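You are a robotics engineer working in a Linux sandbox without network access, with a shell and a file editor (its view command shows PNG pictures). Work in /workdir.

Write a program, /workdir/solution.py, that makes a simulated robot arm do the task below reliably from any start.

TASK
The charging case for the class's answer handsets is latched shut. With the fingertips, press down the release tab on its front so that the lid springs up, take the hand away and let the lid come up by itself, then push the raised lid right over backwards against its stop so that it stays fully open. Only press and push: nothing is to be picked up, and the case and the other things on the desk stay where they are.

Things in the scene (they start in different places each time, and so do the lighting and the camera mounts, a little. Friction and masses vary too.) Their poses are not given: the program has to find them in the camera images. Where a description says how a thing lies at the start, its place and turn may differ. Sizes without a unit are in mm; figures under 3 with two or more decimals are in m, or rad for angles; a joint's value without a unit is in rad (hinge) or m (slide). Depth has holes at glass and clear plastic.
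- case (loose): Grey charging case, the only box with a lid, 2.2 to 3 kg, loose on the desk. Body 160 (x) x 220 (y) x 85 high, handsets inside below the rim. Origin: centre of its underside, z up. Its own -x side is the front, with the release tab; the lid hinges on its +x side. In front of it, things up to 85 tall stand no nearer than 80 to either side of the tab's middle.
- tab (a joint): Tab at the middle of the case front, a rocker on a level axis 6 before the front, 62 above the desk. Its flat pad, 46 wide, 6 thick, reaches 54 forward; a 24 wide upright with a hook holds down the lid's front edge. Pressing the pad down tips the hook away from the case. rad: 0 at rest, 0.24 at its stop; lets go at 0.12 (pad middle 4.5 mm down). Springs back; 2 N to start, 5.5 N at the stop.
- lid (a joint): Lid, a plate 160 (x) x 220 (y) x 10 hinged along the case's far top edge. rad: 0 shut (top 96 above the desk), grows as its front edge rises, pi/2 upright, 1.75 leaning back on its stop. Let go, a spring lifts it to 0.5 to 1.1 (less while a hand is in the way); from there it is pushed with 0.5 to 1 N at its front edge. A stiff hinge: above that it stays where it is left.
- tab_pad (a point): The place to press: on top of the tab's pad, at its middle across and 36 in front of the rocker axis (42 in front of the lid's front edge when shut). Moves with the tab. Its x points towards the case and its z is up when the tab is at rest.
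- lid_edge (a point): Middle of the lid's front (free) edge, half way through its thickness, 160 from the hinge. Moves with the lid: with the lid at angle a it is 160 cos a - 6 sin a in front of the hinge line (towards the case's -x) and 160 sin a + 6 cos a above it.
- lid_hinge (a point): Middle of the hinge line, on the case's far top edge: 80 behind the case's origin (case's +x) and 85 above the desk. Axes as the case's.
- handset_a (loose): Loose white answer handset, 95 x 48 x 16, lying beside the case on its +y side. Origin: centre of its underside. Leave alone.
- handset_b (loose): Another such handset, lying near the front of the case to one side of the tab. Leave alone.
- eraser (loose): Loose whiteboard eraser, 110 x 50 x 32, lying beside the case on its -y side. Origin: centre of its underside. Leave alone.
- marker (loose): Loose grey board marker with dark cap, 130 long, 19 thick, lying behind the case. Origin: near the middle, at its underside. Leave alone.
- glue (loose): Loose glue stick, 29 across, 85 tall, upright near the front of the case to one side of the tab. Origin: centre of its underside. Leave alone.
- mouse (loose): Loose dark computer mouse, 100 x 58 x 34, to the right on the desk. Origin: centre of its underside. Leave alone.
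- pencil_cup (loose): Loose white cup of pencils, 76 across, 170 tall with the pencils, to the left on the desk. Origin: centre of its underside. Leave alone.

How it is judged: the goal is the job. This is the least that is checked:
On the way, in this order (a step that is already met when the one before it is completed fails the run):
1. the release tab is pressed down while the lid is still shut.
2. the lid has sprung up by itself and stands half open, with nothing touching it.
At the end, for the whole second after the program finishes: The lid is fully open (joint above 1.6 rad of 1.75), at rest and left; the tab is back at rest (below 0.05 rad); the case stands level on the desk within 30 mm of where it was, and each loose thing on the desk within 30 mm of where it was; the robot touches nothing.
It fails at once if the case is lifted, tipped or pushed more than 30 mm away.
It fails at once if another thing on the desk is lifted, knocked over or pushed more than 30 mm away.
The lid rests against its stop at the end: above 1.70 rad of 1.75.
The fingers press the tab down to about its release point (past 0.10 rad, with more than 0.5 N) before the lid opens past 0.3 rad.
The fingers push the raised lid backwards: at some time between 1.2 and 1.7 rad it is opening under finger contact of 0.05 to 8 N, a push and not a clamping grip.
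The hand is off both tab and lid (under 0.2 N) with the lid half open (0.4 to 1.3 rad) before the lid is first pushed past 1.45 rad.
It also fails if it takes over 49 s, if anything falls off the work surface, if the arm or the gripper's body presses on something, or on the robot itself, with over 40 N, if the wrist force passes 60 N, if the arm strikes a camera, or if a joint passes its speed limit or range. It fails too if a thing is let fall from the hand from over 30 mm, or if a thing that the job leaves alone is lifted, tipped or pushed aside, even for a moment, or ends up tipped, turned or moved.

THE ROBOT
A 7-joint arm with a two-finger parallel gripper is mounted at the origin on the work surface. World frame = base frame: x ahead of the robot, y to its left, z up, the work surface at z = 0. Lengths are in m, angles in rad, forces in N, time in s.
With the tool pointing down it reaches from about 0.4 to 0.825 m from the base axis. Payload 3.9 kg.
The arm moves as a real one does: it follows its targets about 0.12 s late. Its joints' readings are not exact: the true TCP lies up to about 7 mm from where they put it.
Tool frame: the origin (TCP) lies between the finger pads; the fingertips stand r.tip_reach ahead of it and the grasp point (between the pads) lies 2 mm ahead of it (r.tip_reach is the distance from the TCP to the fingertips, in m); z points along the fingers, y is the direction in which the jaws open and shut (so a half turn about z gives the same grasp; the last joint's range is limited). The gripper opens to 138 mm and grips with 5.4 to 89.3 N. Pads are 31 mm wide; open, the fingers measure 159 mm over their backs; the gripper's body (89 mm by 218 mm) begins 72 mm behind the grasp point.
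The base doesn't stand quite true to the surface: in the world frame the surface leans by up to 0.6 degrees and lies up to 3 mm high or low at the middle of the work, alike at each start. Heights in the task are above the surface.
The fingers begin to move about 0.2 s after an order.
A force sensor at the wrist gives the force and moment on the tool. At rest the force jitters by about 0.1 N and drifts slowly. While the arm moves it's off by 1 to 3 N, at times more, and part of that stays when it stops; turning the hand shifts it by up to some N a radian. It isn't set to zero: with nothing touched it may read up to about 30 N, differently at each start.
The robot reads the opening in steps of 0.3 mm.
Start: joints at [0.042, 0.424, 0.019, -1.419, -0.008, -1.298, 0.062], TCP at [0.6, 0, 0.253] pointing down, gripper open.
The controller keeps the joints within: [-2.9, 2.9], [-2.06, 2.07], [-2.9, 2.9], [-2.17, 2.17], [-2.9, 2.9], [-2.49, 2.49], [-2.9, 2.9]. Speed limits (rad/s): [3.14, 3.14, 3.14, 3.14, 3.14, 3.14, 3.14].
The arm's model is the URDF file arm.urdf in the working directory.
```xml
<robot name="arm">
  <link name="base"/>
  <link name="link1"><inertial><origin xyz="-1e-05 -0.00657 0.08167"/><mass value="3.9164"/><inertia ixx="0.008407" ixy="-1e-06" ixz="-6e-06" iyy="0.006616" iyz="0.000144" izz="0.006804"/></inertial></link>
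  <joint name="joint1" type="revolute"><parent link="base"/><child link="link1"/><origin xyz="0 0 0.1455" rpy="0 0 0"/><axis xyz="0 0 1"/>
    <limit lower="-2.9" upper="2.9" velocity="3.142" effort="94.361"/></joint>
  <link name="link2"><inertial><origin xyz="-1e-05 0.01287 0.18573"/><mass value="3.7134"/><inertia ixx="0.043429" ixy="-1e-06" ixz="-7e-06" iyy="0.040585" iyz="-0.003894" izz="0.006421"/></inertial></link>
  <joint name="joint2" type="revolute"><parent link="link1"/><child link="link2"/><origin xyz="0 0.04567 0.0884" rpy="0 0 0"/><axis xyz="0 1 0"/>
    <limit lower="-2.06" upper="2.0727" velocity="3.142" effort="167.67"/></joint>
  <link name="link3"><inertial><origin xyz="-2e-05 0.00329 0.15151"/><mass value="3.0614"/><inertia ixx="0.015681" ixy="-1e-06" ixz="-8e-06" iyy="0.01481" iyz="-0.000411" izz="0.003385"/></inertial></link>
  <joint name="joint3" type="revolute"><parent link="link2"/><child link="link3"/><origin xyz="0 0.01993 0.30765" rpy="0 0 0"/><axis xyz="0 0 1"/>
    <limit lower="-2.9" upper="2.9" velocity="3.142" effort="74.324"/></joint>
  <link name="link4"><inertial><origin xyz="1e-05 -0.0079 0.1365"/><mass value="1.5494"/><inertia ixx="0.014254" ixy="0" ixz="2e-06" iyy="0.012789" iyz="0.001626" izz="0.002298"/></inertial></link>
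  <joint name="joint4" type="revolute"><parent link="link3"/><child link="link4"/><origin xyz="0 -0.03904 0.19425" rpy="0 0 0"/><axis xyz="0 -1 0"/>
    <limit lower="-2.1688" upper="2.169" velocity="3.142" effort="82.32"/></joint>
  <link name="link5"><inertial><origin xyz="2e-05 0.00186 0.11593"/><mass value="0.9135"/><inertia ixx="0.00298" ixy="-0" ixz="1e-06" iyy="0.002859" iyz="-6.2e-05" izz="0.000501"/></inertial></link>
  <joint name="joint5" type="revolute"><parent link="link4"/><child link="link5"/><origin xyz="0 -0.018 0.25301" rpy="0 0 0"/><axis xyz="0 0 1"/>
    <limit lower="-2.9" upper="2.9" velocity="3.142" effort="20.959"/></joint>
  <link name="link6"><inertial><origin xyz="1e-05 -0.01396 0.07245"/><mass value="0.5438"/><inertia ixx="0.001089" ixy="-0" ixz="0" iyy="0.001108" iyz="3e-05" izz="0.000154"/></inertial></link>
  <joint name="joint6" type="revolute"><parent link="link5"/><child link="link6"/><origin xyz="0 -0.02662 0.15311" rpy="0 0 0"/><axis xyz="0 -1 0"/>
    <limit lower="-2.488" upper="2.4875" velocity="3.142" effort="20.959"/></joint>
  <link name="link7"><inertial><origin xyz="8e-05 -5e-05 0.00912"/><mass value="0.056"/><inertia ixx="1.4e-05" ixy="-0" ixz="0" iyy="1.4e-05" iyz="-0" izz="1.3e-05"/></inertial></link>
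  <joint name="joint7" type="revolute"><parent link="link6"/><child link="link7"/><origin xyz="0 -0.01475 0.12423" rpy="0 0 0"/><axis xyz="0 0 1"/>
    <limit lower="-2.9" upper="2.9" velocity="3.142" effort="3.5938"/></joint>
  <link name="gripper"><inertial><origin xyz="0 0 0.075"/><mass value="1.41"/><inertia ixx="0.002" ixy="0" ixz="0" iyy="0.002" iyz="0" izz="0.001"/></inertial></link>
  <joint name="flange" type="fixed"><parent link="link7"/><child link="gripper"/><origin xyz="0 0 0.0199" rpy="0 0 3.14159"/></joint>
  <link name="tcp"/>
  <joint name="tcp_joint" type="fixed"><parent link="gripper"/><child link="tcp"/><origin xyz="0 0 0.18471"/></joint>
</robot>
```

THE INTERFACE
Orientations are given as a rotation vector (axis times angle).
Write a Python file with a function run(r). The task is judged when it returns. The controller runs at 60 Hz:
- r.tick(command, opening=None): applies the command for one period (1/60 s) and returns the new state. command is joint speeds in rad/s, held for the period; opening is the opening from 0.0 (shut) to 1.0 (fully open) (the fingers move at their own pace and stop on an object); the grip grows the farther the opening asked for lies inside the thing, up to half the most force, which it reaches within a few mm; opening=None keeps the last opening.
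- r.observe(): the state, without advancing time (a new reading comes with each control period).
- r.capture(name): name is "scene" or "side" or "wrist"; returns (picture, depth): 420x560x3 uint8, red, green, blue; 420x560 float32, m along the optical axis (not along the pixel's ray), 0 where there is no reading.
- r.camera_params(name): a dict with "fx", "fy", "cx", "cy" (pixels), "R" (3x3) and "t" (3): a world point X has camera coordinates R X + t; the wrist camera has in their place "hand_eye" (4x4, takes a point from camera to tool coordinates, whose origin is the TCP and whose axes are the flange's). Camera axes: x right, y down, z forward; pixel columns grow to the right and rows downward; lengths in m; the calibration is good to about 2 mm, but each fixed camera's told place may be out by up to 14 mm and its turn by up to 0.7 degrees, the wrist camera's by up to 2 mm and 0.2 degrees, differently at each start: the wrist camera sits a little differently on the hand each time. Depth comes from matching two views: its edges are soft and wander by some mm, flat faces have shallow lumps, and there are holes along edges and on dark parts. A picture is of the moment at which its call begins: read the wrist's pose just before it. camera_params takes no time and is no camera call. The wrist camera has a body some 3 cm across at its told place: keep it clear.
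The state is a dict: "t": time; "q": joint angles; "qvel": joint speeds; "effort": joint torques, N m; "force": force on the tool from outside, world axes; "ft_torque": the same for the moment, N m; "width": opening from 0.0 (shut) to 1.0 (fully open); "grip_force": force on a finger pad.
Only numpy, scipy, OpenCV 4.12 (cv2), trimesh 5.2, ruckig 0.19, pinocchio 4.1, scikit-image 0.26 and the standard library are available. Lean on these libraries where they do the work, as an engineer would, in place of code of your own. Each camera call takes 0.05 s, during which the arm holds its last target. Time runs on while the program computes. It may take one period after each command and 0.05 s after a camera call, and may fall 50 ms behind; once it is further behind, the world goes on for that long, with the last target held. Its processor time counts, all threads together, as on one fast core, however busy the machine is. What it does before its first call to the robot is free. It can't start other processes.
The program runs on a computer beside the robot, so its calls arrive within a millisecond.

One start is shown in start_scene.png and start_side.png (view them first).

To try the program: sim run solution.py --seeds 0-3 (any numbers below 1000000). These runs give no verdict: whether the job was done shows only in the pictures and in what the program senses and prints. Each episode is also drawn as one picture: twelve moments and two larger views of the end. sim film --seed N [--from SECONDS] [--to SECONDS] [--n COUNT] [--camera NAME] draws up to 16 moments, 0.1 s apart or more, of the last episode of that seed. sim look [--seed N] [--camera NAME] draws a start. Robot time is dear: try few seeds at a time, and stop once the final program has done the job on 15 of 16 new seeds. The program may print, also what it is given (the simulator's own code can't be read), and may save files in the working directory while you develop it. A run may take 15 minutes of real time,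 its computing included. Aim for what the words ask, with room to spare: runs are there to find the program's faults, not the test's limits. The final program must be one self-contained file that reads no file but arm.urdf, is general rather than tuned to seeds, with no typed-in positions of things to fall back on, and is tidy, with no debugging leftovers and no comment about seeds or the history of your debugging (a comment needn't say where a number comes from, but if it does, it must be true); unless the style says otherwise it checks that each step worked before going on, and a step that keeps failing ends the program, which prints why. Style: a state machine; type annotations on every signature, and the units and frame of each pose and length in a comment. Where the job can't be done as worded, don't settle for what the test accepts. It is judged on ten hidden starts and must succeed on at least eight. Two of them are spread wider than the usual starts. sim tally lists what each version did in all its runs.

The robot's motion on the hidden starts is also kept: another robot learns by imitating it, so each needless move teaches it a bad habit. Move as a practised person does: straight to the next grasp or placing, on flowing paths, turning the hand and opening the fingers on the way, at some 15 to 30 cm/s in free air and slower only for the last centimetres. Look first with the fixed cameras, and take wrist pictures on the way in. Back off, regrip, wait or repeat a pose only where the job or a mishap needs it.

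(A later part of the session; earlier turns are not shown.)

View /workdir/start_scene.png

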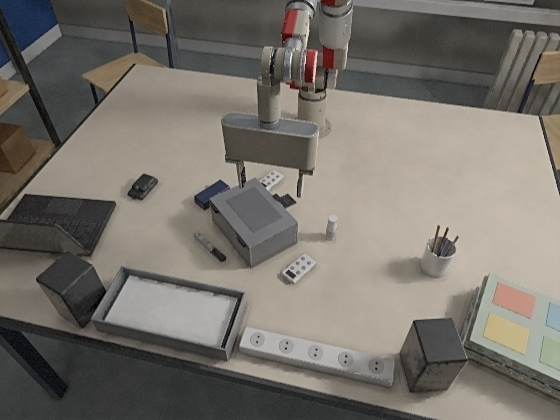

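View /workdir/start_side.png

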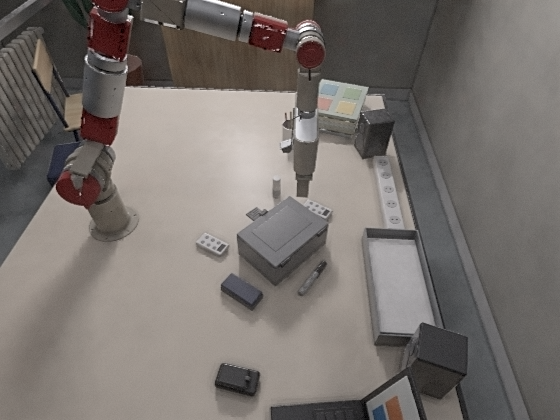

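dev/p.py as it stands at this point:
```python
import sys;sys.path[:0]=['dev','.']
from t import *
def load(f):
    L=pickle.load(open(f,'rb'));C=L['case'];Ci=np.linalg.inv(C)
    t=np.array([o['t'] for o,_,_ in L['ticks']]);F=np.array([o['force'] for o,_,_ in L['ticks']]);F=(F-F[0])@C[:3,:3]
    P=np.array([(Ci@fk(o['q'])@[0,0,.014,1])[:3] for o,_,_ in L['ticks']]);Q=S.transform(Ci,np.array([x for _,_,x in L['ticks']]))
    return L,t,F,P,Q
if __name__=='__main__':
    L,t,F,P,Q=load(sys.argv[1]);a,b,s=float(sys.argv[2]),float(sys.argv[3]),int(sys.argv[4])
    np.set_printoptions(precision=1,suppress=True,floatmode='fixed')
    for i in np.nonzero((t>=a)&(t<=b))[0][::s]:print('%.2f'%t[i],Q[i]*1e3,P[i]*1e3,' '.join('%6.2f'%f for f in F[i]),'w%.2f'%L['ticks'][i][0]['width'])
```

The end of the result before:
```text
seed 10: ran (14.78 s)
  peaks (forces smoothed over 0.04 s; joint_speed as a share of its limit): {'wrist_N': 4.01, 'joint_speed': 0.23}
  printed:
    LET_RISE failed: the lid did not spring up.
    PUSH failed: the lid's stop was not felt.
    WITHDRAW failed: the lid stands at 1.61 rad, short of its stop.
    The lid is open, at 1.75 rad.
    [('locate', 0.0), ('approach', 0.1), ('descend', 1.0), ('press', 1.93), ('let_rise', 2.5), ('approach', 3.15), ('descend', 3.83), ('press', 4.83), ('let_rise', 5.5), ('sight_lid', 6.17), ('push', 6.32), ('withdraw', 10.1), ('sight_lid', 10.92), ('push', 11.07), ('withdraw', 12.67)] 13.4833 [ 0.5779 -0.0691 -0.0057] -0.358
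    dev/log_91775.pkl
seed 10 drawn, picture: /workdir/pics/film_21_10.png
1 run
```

```bash
cd /workdir; awk 'length>110{print FILENAME": "FNR": "length}' solution.py; sed -n '195,480p' solution.py; sim run solution.py --seeds 100-107 | grep -v printed | sed 's/(forces.*limit)//'
```

```text
        turned = cv2.warpAffine(evidence, turn, size)
        on, around = (cv2.boxFilter(turned, -1, box, normalize=False, borderType=cv2.BORDER_CONSTANT)
                      for box in (inner, outer))
        _, peak, _, place = cv2.minMaxLoc(2 * on - around)
        score = peak / (inner[0] * inner[1])
        if score > best[3]:
            column, row = cv2.invertAffineTransform(turn) @ [*place, 1.0]
            best = (xs[0] + column * cell, ys[0] + row * cell, float(yaw), score)
    return best


def find_case(views: list[View]) -> Array:
    """Rough pose of the case from the fixed cameras; its front is the long side nearer the robot."""
    xs, ys = np.arange(0.25, 0.92, 0.005), np.arange(-0.5, 0.5, 0.005)  # m, world
    evidence = np.mean([level_evidence(view, pose_on_desk(fit_desk(view), 0.0, 0.0, 0.0),
                                       xs, ys, LID_TOP, 0.016) for view in views], axis=0)
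    x, y, yaw, score = match_lid(evidence, xs, ys, np.radians(np.arange(-90, 90, 3)))
    if score < 0.6:
        raise StepFailed(f"the fixed cameras see no shut case (best match {score:.2f})")
    if x * np.cos(yaw) + y * np.sin(yaw) < 0:
        yaw -= np.copysign(np.pi, yaw)
    return pose_on_desk(np.zeros(3), x, y, yaw)


def refine_case(view: View, rough: Array) -> Array:
    """Pose of the case from a wrist view of its front half, checked by finding the tab's pad."""
    desk = fit_desk(view)
    frame = pose_on_desk(desk, rough[0, 3], rough[1, 3], yaw_of(rough))
    xs, ys = np.arange(-0.14, 0.14, 0.001), np.arange(-0.17, 0.17, 0.001)  # m, rough case frame
    evidence = cv2.GaussianBlur(level_evidence(view, frame, xs, ys, LID_TOP, 0.010), (0, 0), 3)
    x, y, yaw, score = match_lid(evidence, xs, ys, np.radians(np.arange(-6, 6.1, 0.5)))
    centre = transform(frame, np.array([x + EDGE_SPREAD, y, 0.0]))
    case = pose_on_desk(desk, centre[0], centre[1], yaw_of(frame) + yaw)
    pad = level_evidence(view, case, np.linspace(*PAD_X, 14),
                         np.linspace(-PAD_HALF_WIDTH, PAD_HALF_WIDTH, 18), PAD_TOP, 0.006).mean()
    if score < 0.3 or pad < 0.3:
        raise StepFailed(f"the wrist camera does not see lid and tab (matches {score:.2f}, {pad:.2f})")
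    return case


def about_hinge(view: View, case: Array) -> tuple[Array, Array]:
    """A view's points (m, case axes, from the hinge's middle) and their distances from its line."""
    points = transform(np.linalg.inv(case), view.points(2)) - [HINGE_X, 0.0, HINGE_Z]
    return points, np.hypot(points[:, 0], points[:, 2])


def lid_angle(view: View, case: Array) -> float:
    """The lid's angle (rad) from the slope of the largest flat face that runs to the hinge."""
    points, radius = about_hinge(view, case)
    points = points[(np.abs(points[:, 1]) < 0.085) & (radius > 0.03) & (radius < 0.15)
                    & (points[:, 2] > -0.015)][:, ::2]
    most, face = 0, points
    for angle in np.arange(0.0, 1.9, 0.04):
        offsets = points @ [np.sin(angle), np.cos(angle)]
        counts, edges = np.histogram(offsets, bins=16, range=(-0.02, 0.044))
        counts = counts[1:] + counts[:-1]
        if counts.max() > most:
            most, face = counts.max(), points[np.abs(offsets - edges[counts.argmax() + 1]) < 0.006]
    if most < 60:
        raise StepFailed("the lid cannot be seen")
    along = np.linalg.eigh(np.cov(face.T))[1][:, 1]
    along *= np.sign(along @ face.mean(axis=0))
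    return float(np.arctan2(along[1], -along[0]))


def upright_lid_angle(view: View, case: Array) -> float:
    """The angle (rad) of the nearly upright lid from a wrist view down on to its free edge."""
    points, radius = about_hinge(view, case)
    beside_fingers = (np.abs(points[:, 1]) > 0.03) & (np.abs(points[:, 1]) < 0.09)
    edge = points[beside_fingers & (np.abs(radius - LID_LENGTH) < 0.007) & (points[:, 2] > 0.12)]
    if len(edge) < 50:
        raise StepFailed("the lid's edge is not under the wrist camera")
    return float(np.median(np.arctan2(edge[:, 2], -edge[:, 0])) - LID_MIDDLE / LID_LENGTH)


# ---------------------------------------------------------------- the arm

class Arm:
    """Moves the tip of the shut, downward-pointing fingers along paths in the world frame."""

    def __init__(self, robot: Any) -> None:
        self.model = pin.buildModelFromUrdf("arm.urdf")
        self.data = self.model.createData()
        self.tcp = self.model.getFrameId("tcp")
        self.stretches = [self.stretch(bend) for bend in ELBOW_BENDS]  # m, least and most
        self.robot = robot
        self.state = robot.observe()
        self.q = np.array(self.state["q"])  # rad, the joint readings aimed for
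        self.sent = self.q.copy()  # rad, the start plus all joint motion commanded
        self.sent_lately = deque([self.sent], maxlen=round(LAG / DT) + 1)
        self.offset = np.zeros(7)  # rad, mean of the readings less what was sent LAG before
        self.posture = self.q.copy()  # rad, preferred
        start = self.tool_pose(self.q)
        self.tip = transform(start, robot.tip_reach * UP)  # m, world, commanded
        self.yaw = yaw_of(start)  # rad, world, commanded
        self.speed = 0.0  # m/s along the path
        self.forces = [np.array(self.state["force"])]  # N, world, one for each period

    def tool_pose(self, q: Array) -> Array:
        """Pose of the tool at the joint angles q (rad)."""
        pin.framesForwardKinematics(self.model, self.data, q)
        return self.data.oMf[self.tcp].homogeneous

    def stretch(self, bend: float) -> float:
        """Distance (m) from shoulder to wrist with the elbow bent by bend (rad)."""
        wrist = transform(self.tool_pose(np.array([0, 0, 0, -bend, 0, 0, 0])), -WRIST_TO_TCP * UP)
        return float(np.linalg.norm(wrist - SHOULDER))

    def force(self, periods: int) -> Array:
        """The wrist force (N, world, not zeroed), averaged over the last periods."""
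        return np.mean(self.forces[-periods:], axis=0)

    def meets(self, direction: Array, force: float, periods: int = 2) -> Callable[[], bool]:
        """A test for a resistance to motion along direction (world) that, averaged over periods,
        is greater by force (N) than it is now."""
        zero = self.force(6)
        return lambda: bool((zero - self.force(periods)) @ direction > force)

    def look(self, camera: str) -> View:
        """Take a depth picture."""
        params = self.robot.camera_params(camera)
        if "hand_eye" in params:
            pose = self.tool_pose(self.robot.observe()["q"]) @ params["hand_eye"]
        else:
            pose = np.linalg.inv(pin.SE3(np.array(params["R"]), np.array(params["t"])).homogeneous)
        intrinsics = np.array([[params["fx"], 0, params["cx"]], [0, params["fy"], params["cy"]], [0, 0, 1]])
        return View(self.robot.capture(camera)[1], intrinsics, pose)

    def attitude(self, tip: Array, yaw: float) -> Array:
        """Tool rotation for a tip position (m, world) and yaw (rad): straight down, but at either
        end of the arm's reach leaning as far as the elbow's range demands."""
        length = WRIST_TO_TCP + self.robot.tip_reach
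        radius = np.hypot(tip[0], tip[1])
        rise = tip[2] + length - SHOULDER[2]
        nearest, farthest = np.sqrt(np.maximum(np.square(self.stretches) - rise ** 2, 0.0))
        too_near, too_far = 0.005 * np.logaddexp(0.0, np.array([nearest - radius, radius - farthest]) / 0.005)
        lean = (too_near - too_far) / length
        outwards = Rotation.from_rotvec(lean * np.array([-tip[1], tip[0], 0.0]) / radius)
        return (outwards * Rotation.from_euler("xz", [np.pi, yaw])).as_matrix()

    def step(self, tip: Array, yaw: float) -> None:
        """Command the tip position (m, world) and hand yaw (rad) for one period."""
        rotation = self.attitude(tip, yaw)
        position = tip - self.robot.tip_reach * rotation[:, 2]
        q = self.q.copy()
        drift = 3.0 * self.speed * DT * (self.posture - q) * [0, 0, 1, 0, 1, 0, 0]
        for pull in (drift, np.zeros(7)):
            pose = self.tool_pose(q)
            error = np.concatenate([position - pose[:3, 3], pin.log3(rotation @ pose[:3, :3].T)])
            jacobian = pin.computeFrameJacobian(self.model, self.data, q, self.tcp, pin.LOCAL_WORLD_ALIGNED)
            q += pull + jacobian.T @ np.linalg.solve(jacobian @ jacobian.T + 1e-5 * np.eye(6),
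                                                     error - jacobian @ pull)
        self.q = np.clip(q, self.model.lowerPositionLimit + 0.03, self.model.upperPositionLimit - 0.03)
        command = (self.q - self.offset - self.sent) / DT
        command /= max(1.0, np.abs(command).max() / JOINT_SPEED_MOST)
        before = self.state["t"]
        self.state = self.robot.tick(command, opening=0.0)
        self.sent_lately.extend([self.sent] * (round((self.state["t"] - before) / DT) - 1))
        self.sent = self.sent + command * DT
        self.sent_lately.append(self.sent)
        self.offset += (self.state["q"] - self.sent_lately[0] - self.offset) / (len(self.forces) + 15)
        self.tip, self.yaw = tip, yaw
        self.forces.append(np.array(self.state["force"]))

    def hold(self, seconds: float) -> None:
        """Stay at the commanded pose."""
        self.speed = 0.0
        for _ in range(round(seconds / DT)):
            self.step(self.tip, self.yaw)

    def follow(self, path: Array, speed: float | Array, end_speed: float = 0.0,
               yaw: float | None = None, until: Callable[[], bool] | None = None) -> bool:
        """Move the tip along path (m, world) within speed (m/s, one or one per point), turning the
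        hand to yaw (rad) on the way. Returns True if the condition `until` cut the move short."""
        steps = np.diff(path, axis=0)
        lengths = np.maximum(np.linalg.norm(steps, axis=1), 1e-9)
        along = np.concatenate([[0.0], np.cumsum(lengths)])
        bend = np.linalg.norm(np.diff(steps / lengths[:, None], axis=0), axis=1) / lengths[1:]
        limit = np.minimum(speed, np.sqrt(ACCELERATION / np.maximum(np.pad(bend, 1), 1e-6)))
        limit[-1] = end_speed
        braking = limit ** 2 + 2 * ACCELERATION * along
        squared = np.minimum.accumulate(braking[::-1])[::-1] - 2 * ACCELERATION * along
        start_yaw, turn = self.yaw, 0.0 if yaw is None else yaw - self.yaw
        done = 0.0
        while done < along[-1]:
            allowed = np.sqrt(max(np.interp(done + self.speed * DT / 2, along, squared), 0.004 ** 2))
            self.speed = min(self.speed + ACCELERATION * DT, allowed)
            done += self.speed * DT
            share = min(done / along[-1], 1.0)
            tip = np.array([np.interp(done, along, axis) for axis in path.T])
            self.step(tip, start_yaw + turn * share ** 2 * (3 - 2 * share))
            if until is not None and until():
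                return True
        self.speed = end_speed
        return False


# ---------------------------------------------------------------- the job

class State(Enum):
    LOCATE = auto()
    APPROACH = auto()
    DESCEND = auto()
    PRESS = auto()
    LET_RISE = auto()
    SIGHT_LID = auto()
    PUSH = auto()
    WITHDRAW = auto()
    DONE = auto()


class Job:
    """The state machine. Each handler does one step and raises StepFailed if it did not work."""

    def __init__(self, robot: Any) -> None:
        self.arm = Arm(robot)
        self.case = np.eye(4)  # pose of the case
        self.angle = 0.0  # rad, the lid as last seen
        self.press_depth = PRESS_DEPTH  # m

    def at(self, x: float, z: float) -> Array:
        """World position (m) of the point (x, 0, z) of the case frame."""
        return transform(self.case, np.array([x, 0.0, z]))

    def line_to(self, end: Array) -> Array:
        """Straight path from the tip to end (m, world)."""
        return np.linspace(self.arm.tip, end, 30)

    def locate(self) -> None:
        """Find the case with the fixed cameras."""
        self.case = find_case([self.arm.look("scene"), self.arm.look("side")])

    def approach(self) -> None:
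        """Swing in above the tab, turning the hand square to the case and shutting the fingers."""
        arm = self.arm
        above = self.at(PRESS_X, LOOK_Z)
        if arm.tip[2] < above[2] + 0.02:  # a further try, starting from near the tab
            arm.follow(self.line_to(above), LOOK_SPEED, yaw=yaw_of(self.case))
            arm.hold(LAG)
        else:
            path = curve(arm.tip, 0.4 * (above - arm.tip) * [1, 1, 0], -0.05 * UP, above)
            arm.follow(path, FREE_SPEED, LOOK_SPEED, yaw_of(self.case))

    def descend(self) -> None:
        """Correct the aim from a wrist picture taken in passing and come down to the pad."""
        arm = self.arm
        self.case = refine_case(arm.look("wrist"), self.case)
        path = curve(arm.tip, -0.02 * UP, -0.05 * UP, self.at(PRESS_X, SLOW_Z))
        arm.follow(path, eased(path, NEAR_SPEED, PRESS_SPEED), PRESS_SPEED, yaw_of(self.case))
        if arm.state["width"] > 0.05:
            raise StepFailed("the fingers have not shut")

    def press(self) -> None:
        """Feel for the pad and press it past its release point, short of its stop."""
        arm = self.arm
        arm.follow(self.line_to(self.at(PRESS_X, FEEL_Z)), PRESS_SPEED, PRESS_SPEED)
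        touched, pressed_home = arm.meets(-UP, PAD_TOUCH_FORCE), arm.meets(-UP, PAD_FORCE_MOST)
        if not arm.follow(self.line_to(self.at(PRESS_X, PAD_TOP - 0.012)), PRESS_SPEED, until=touched):
            raise StepFailed("the fingers did not meet the tab")
        travel_left = self.press_depth - PRESS_SPEED * LAG
        arm.follow(self.line_to(arm.tip - travel_left * UP), PRESS_SPEED, until=pressed_home)
        arm.hold(LAG)

    def let_rise(self) -> None:
        """Lift the hand off the tab, in front of the lid's sweep, and see that the lid has come up."""
        self.arm.follow(self.line_to(self.at(PRESS_X, CLEAR_Z)), NEAR_SPEED)
        self.angle = lid_angle(self.arm.look("scene"), self.case)
        if self.angle < LID_RISEN / 2:
            self.press_depth += PRESS_DEEPER
            raise StepFailed("the lid did not spring up")

    def sight_lid(self) -> None:
        """See where the raised lid has come to rest."""
        for _ in range(10):
            self.arm.hold(0.1)
            before, self.angle = self.angle, lid_angle(self.arm.look("scene"), self.case)
            if self.angle > LID_RISEN and abs(self.angle - before) < 0.05:
                return
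        raise StepFailed(f"the lid does not come to rest half open (now at {self.angle:.2f} rad)")

    def push(self) -> None:
        """Meet the lid's edge, carry it over along its arc and feel for the stop."""
        arm = self.arm
        backwards = self.case[:3, 0]
        last = LID_STOP - STOP_MARGIN / LID_LENGTH
        angles = np.linspace(min(self.angle, last) - 0.1, last, 120)
seed 100: ran (8.57 s)
  peaks : {'wrist_N': 4.71, 'joint_speed': 0.21}
    The lid is open, at 1.75 rad.
seed 101: ran (8.35 s)
  peaks : {'wrist_N': 4.77, 'joint_speed': 0.24}
    The lid is open, at 1.74 rad.
seed 102: ran (8.0 s)
  peaks : {'wrist_N': 5.63, 'joint_speed': 0.28}
    The lid is open, at 1.74 rad.
seed 103: ran (8.85 s)
  peaks : {'wrist_N': 4.92, 'joint_speed': 0.16}
    The lid is open, at 1.75 rad.
seed 104: ran (8.58 s)
  peaks : {'wrist_N': 4.8, 'joint_speed': 0.22}
    The lid is open, at 1.75 rad.
seed 105: ran (8.55 s)
  peaks : {'wrist_N': 5.32, 'joint_speed': 0.26}
    The lid is open, at 1.75 rad.
seed 106: ran (8.55 s)
  peaks : {'wrist_N': 5.32, 'joint_speed': 0.18}
    The lid is open, at 1.74 rad.
seed 107: ran (8.37 s)
  peaks : {'wrist_N': 5.13, 'joint_speed': 0.34}
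    The lid is open, at 1.75 rad.
seed 100 drawn, picture: /workdir/pics/film_29_100.png
seed 101 drawn, picture: /workdir/pics/film_29_101.png
seed 102 drawn, picture: /workdir/pics/film_29_102.png
seed 103 drawn, picture: /workdir/pics/film_29_103.png
seed 104 drawn, picture: /workdir/pics/film_29_104.png
seed 105 drawn, picture: /workdir/pics/film_29_105.png
seed 106 drawn, picture: /workdir/pics/film_29_106.png
seed 107 drawn, picture: /workdir/pics/film_29_107.png
8 run
```

```bash
cd /workdir; sim run solution.py --seeds 108-115 | grep -v -e printed -e drawn| sed 's/(forces.*limit)//'; cat > dev/m.py <<'E'
import sys;sys.path[:0]=['dev','.']
from p import *
for f in glob.glob('dev/log_*'):
    L,t,F,P,Q=load(f);V=[view(n,o['q'],c[1],p) for n,o,c,p in L['caps']];sc=[]
    m0=S.match_lid;S.match_lid=lambda *a:(lambda r:(sc.append(r),r)[1])(m0(*a))
    c=S.find_case(V[:2]);c2=S.refine_case(V[2],c);S.match_lid=m0
    pad=S.level_evidence(V[2],c2,np.linspace(*S.PAD_X,14),np.linspace(-.018,.018,18),S.PAD_TOP,.006).mean()
    st=L['states'];a=[x for n,x in st if n=='push'][0];b=[x for n,x in st if n=='withdraw'][0];k=np.nonzero((t>a)&(t<b-.3))[0]
    jam=(F[k[0]-6:k[0],0].mean()-np.convolve(F[k,0],np.ones(5)/5,'valid')).max()
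    print('rough %.2f fine %.2f pad %.2f corr'%(sc[0][3],sc[1][3],pad),np.round(sc[1][:3],3),'jam %.1f'%jam)
E
python3 dev/m.py
python3 - <<'E'
import cv2,glob,numpy as np
fs=sorted(glob.glob('/workdir/pics/film_*_1[01][0-9].png'),key=lambda f:f[-7:]);print(len(fs))
def one(f):
    a=cv2.imread(f);return np.hstack([cv2.resize(a[:225,:300][40:190,50:250],(300,225)),cv2.resize(a[450:675,900:][40:190,50:250],(300,225)),cv2.resize(a[675:,:600],(300,225))])
I=[one(f) for f in fs];cv2.imwrite('/workdir/dev/h.png',np.hstack([np.vstack(I[:8]),np.vstack(I[8:])]))
E
```

View /workdir/dev/h.png

```text
seed 108: ran (8.43 s)
  peaks : {'wrist_N': 4.89, 'joint_speed': 0.21}
    The lid is open, at 1.75 rad.
seed 109: ran (8.33 s)
  peaks : {'wrist_N': 4.88, 'joint_speed': 0.22}
    The lid is open, at 1.75 rad.
seed 110: ran (8.5 s)
  peaks : {'wrist_N': 4.98, 'joint_speed': 0.21}
    The lid is open, at 1.75 rad.
seed 111: ran (8.57 s)
  peaks : {'wrist_N': 5.08, 'joint_speed': 0.19}
    The lid is open, at 1.75 rad.
seed 112: ran (8.42 s)
  peaks : {'wrist_N': 5.43, 'joint_speed': 0.26}
    The lid is open, at 1.74 rad.
seed 113: ran (8.23 s)
  peaks : {'wrist_N': 5.45, 'joint_speed': 0.2}
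    The lid is open, at 1.75 rad.
seed 114: ran (8.52 s)
  peaks : {'wrist_N': 4.7, 'joint_speed': 0.18}
    The lid is open, at 1.75 rad.
seed 115: ran (8.15 s)
  peaks : {'wrist_N': 5.99, 'joint_speed': 0.2}
    The lid is open, at 1.75 rad.
8 run
rough 1.19 fine 0.82 pad 1.00 corr [-0.017  0.009 -0.017] jam 2.2
rough 1.13 fine 0.80 pad 0.95 corr [-0.013  0.005 -0.026] jam 1.7
rough 1.09 fine 0.77 pad 0.99 corr [-0.006  0.008  0.017] jam 2.8
rough 0.96 fine 0.84 pad 0.86 corr [-0.019  0.013  0.087] jam 1.3
rough 0.99 fine 0.74 pad 1.00 corr [-0.003 -0.004 -0.035] jam 1.2
rough 1.08 fine 0.82 pad 1.00 corr [-0.016 -0.004 -0.035] jam 2.7
rough 1.21 fine 0.78 pad 1.00 corr [-0.009 -0.001  0.   ] jam 1.6
rough 1.15 fine 0.79 pad 1.00 corr [-0.01  -0.012  0.009] jam 2.1
rough 0.87 fine 0.82 pad 0.98 corr [-0.018  0.008  0.07 ] jam 1.8
rough 1.20 fine 0.78 pad 0.99 corr [-0.017  0.012  0.017] jam 1.1
rough 1.14 fine 0.72 pad 0.99 corr [-0.004 -0.005  0.009] jam 1.9
16
```

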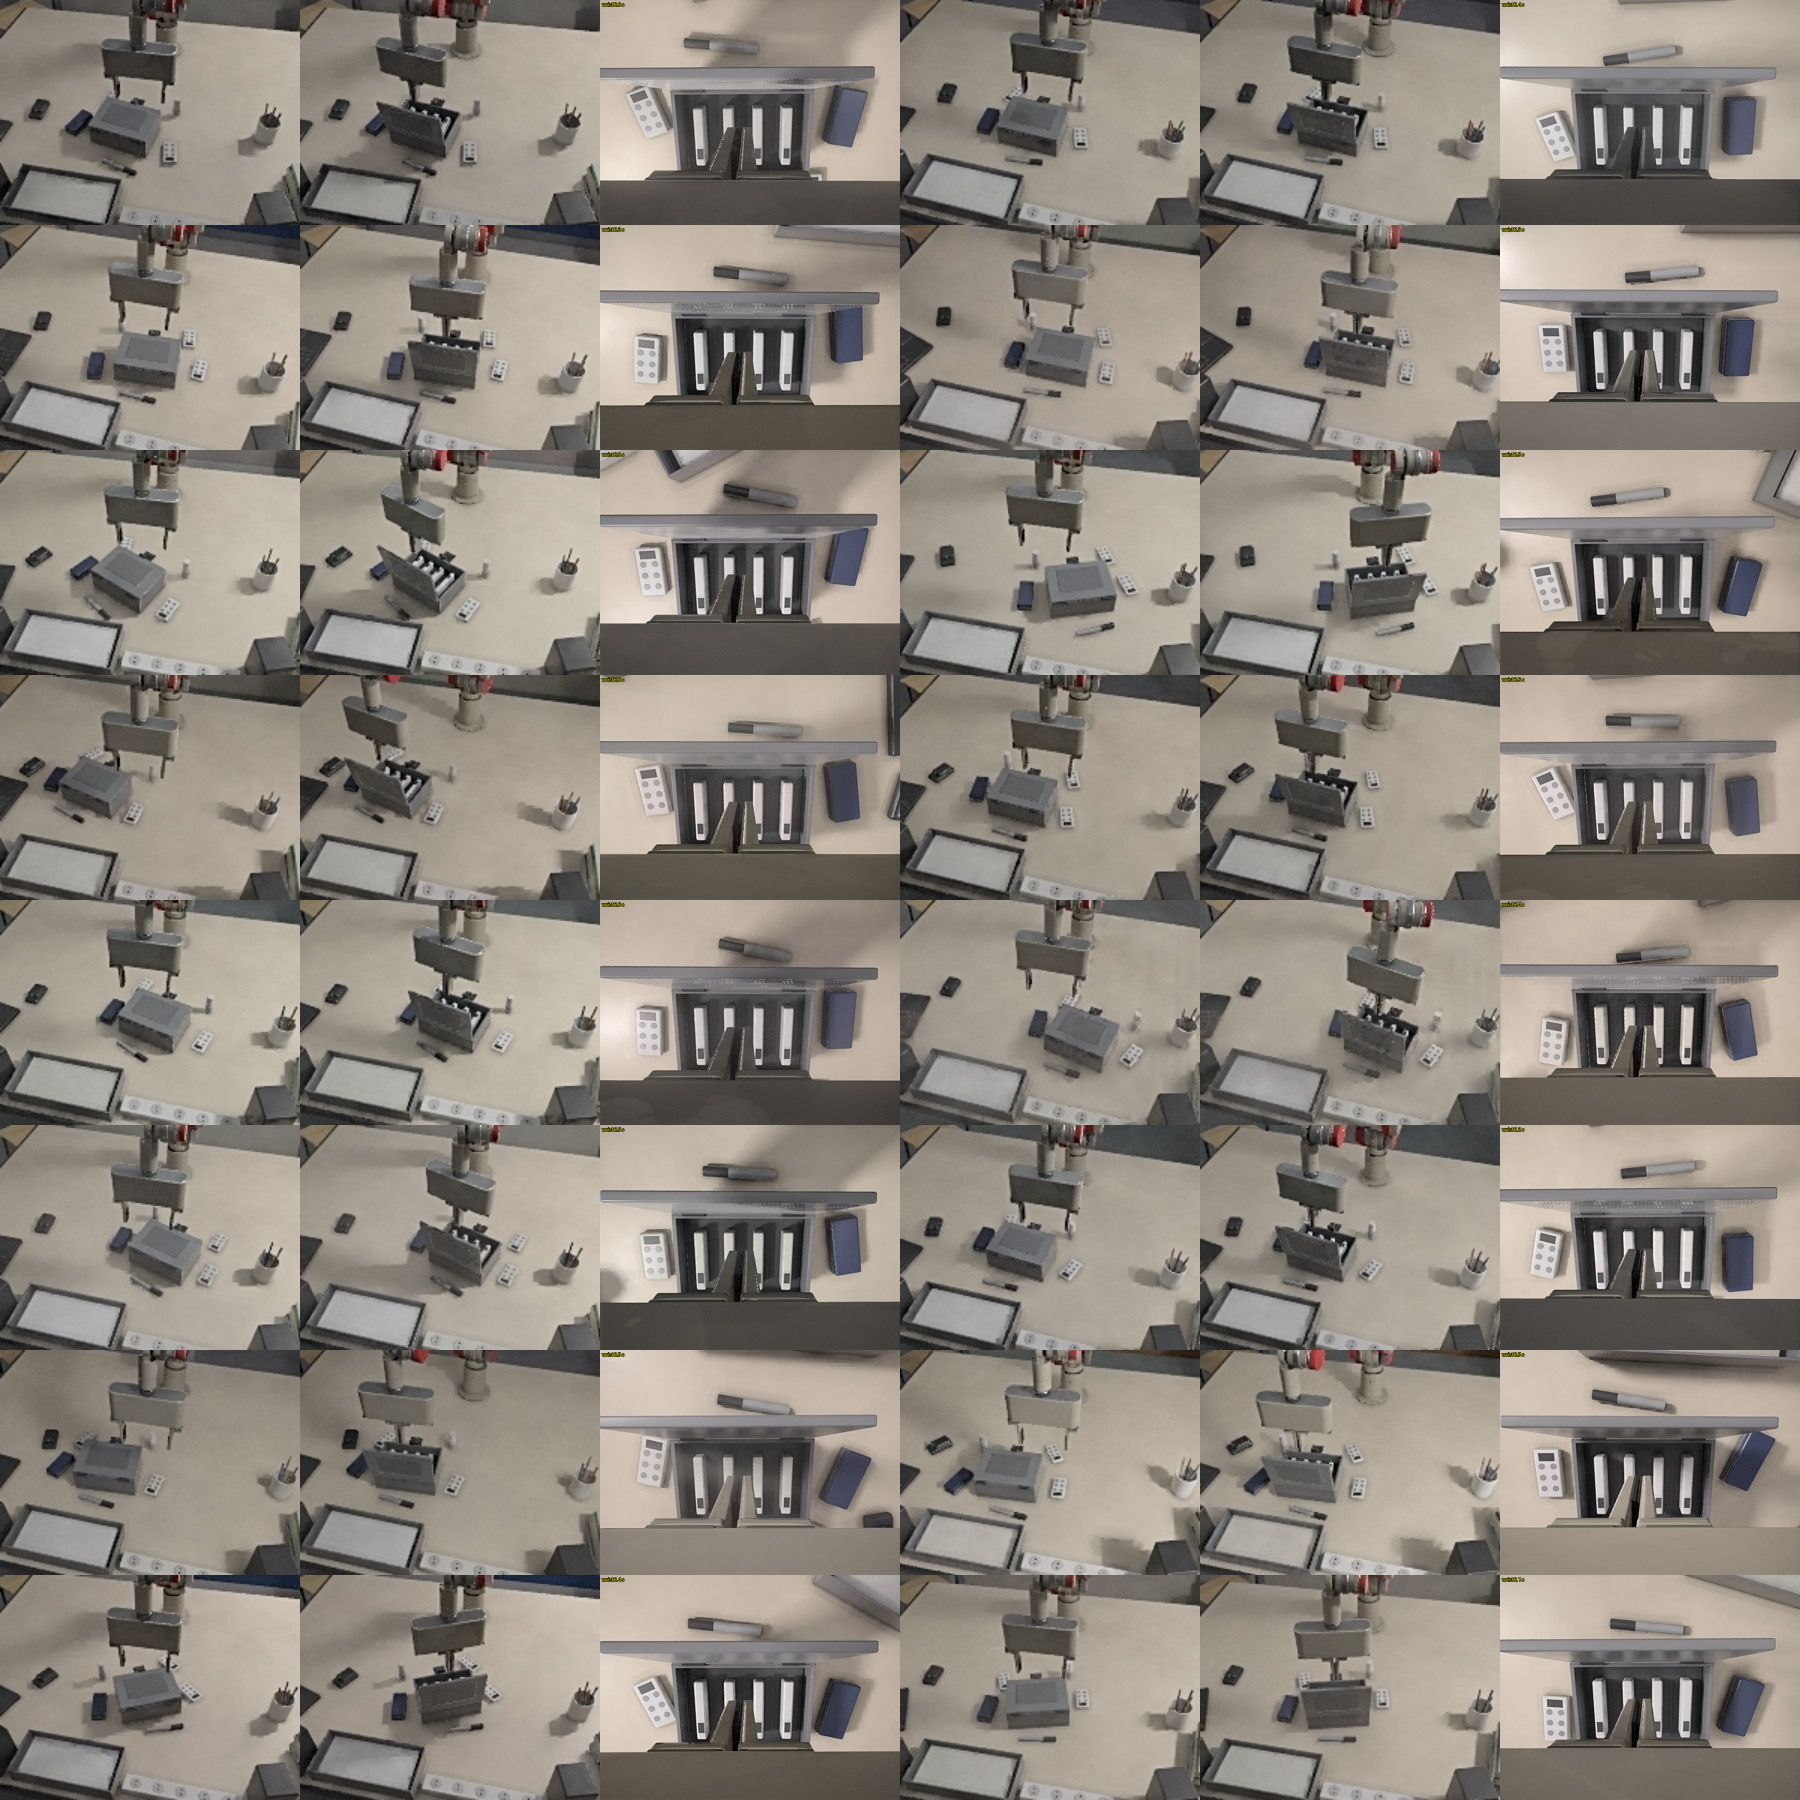

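```bash
cd /workdir; cat > dev/w.py <<'E'
import sys;sys.path[:0]=['dev','.']
from p import *
import itertools
for dy in (0.1,.14,.18):
  E=[];fail=0
  for f in glob.glob('dev/log_*'):
    L=pickle.load(open(f,'rb'));n,o,c,p=L['caps'][2];V=view(n,o['q'],c[1],p);C=L['case']
    for s,dx,dd in itertools.product((-1,1),(-.03,.03),(-.03,.03)):
        try:c2=S.refine_case(V,S.pose_on_desk(np.zeros(3),C[0,3]+dx,C[1,3]+dd,S.yaw_of(C)+s*dy))
        except S.StepFailed:fail+=1;continue
        E.append(abs(S.transform(np.linalg.inv(C)@c2,np.array([-.131,0,0]))-[-.131,0,0]))
  print(dy,'fail',fail,'of',fail+len(E),'worst press-point error mm',(np.max(E,0)*1e3).round(1))
E
python3 dev/w.py; rm -f trial.py; sim tally | tail -12
```

```text
0.1 fail 0 of 88 worst press-point error mm [4.1 3.1 0.1]
0.14 fail 0 of 88 worst press-point error mm [4.3 5.6 0.1]
0.18 fail 0 of 88 worst press-point error mm [ 3.8 10.2  0.1]
version 1, cap.py: 8 runs, on seeds 0-7; peak wrist force 0 N, highest fall 0 mm, largest shift of a thing to be left alone 0 mm
version 2, trial.py: 2 runs, on seeds 0-1; peak wrist force 22 N, highest fall 0 mm, largest shift of a thing to be left alone 0 mm
version 3, trial.py: 4 runs, on seeds 0-3; peak wrist force 6 N, highest fall 0 mm, largest shift of a thing to be left alone 0 mm
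version 4, trial.py: 6 runs, on seeds 4-9; peak wrist force 6 N, highest fall 0 mm, largest shift of a thing to be left alone 0 mm
version 5, trial.py: 1 runs, on seeds 10; peak wrist force 4 N, highest fall 0 mm, largest shift of a thing to be left alone 0 mm
version 6, solution.py as it stands: 16 runs, on seeds 100-115; peak wrist force 6 N, highest fall 0 mm, largest shift of a thing to be left alone 0 mm
```

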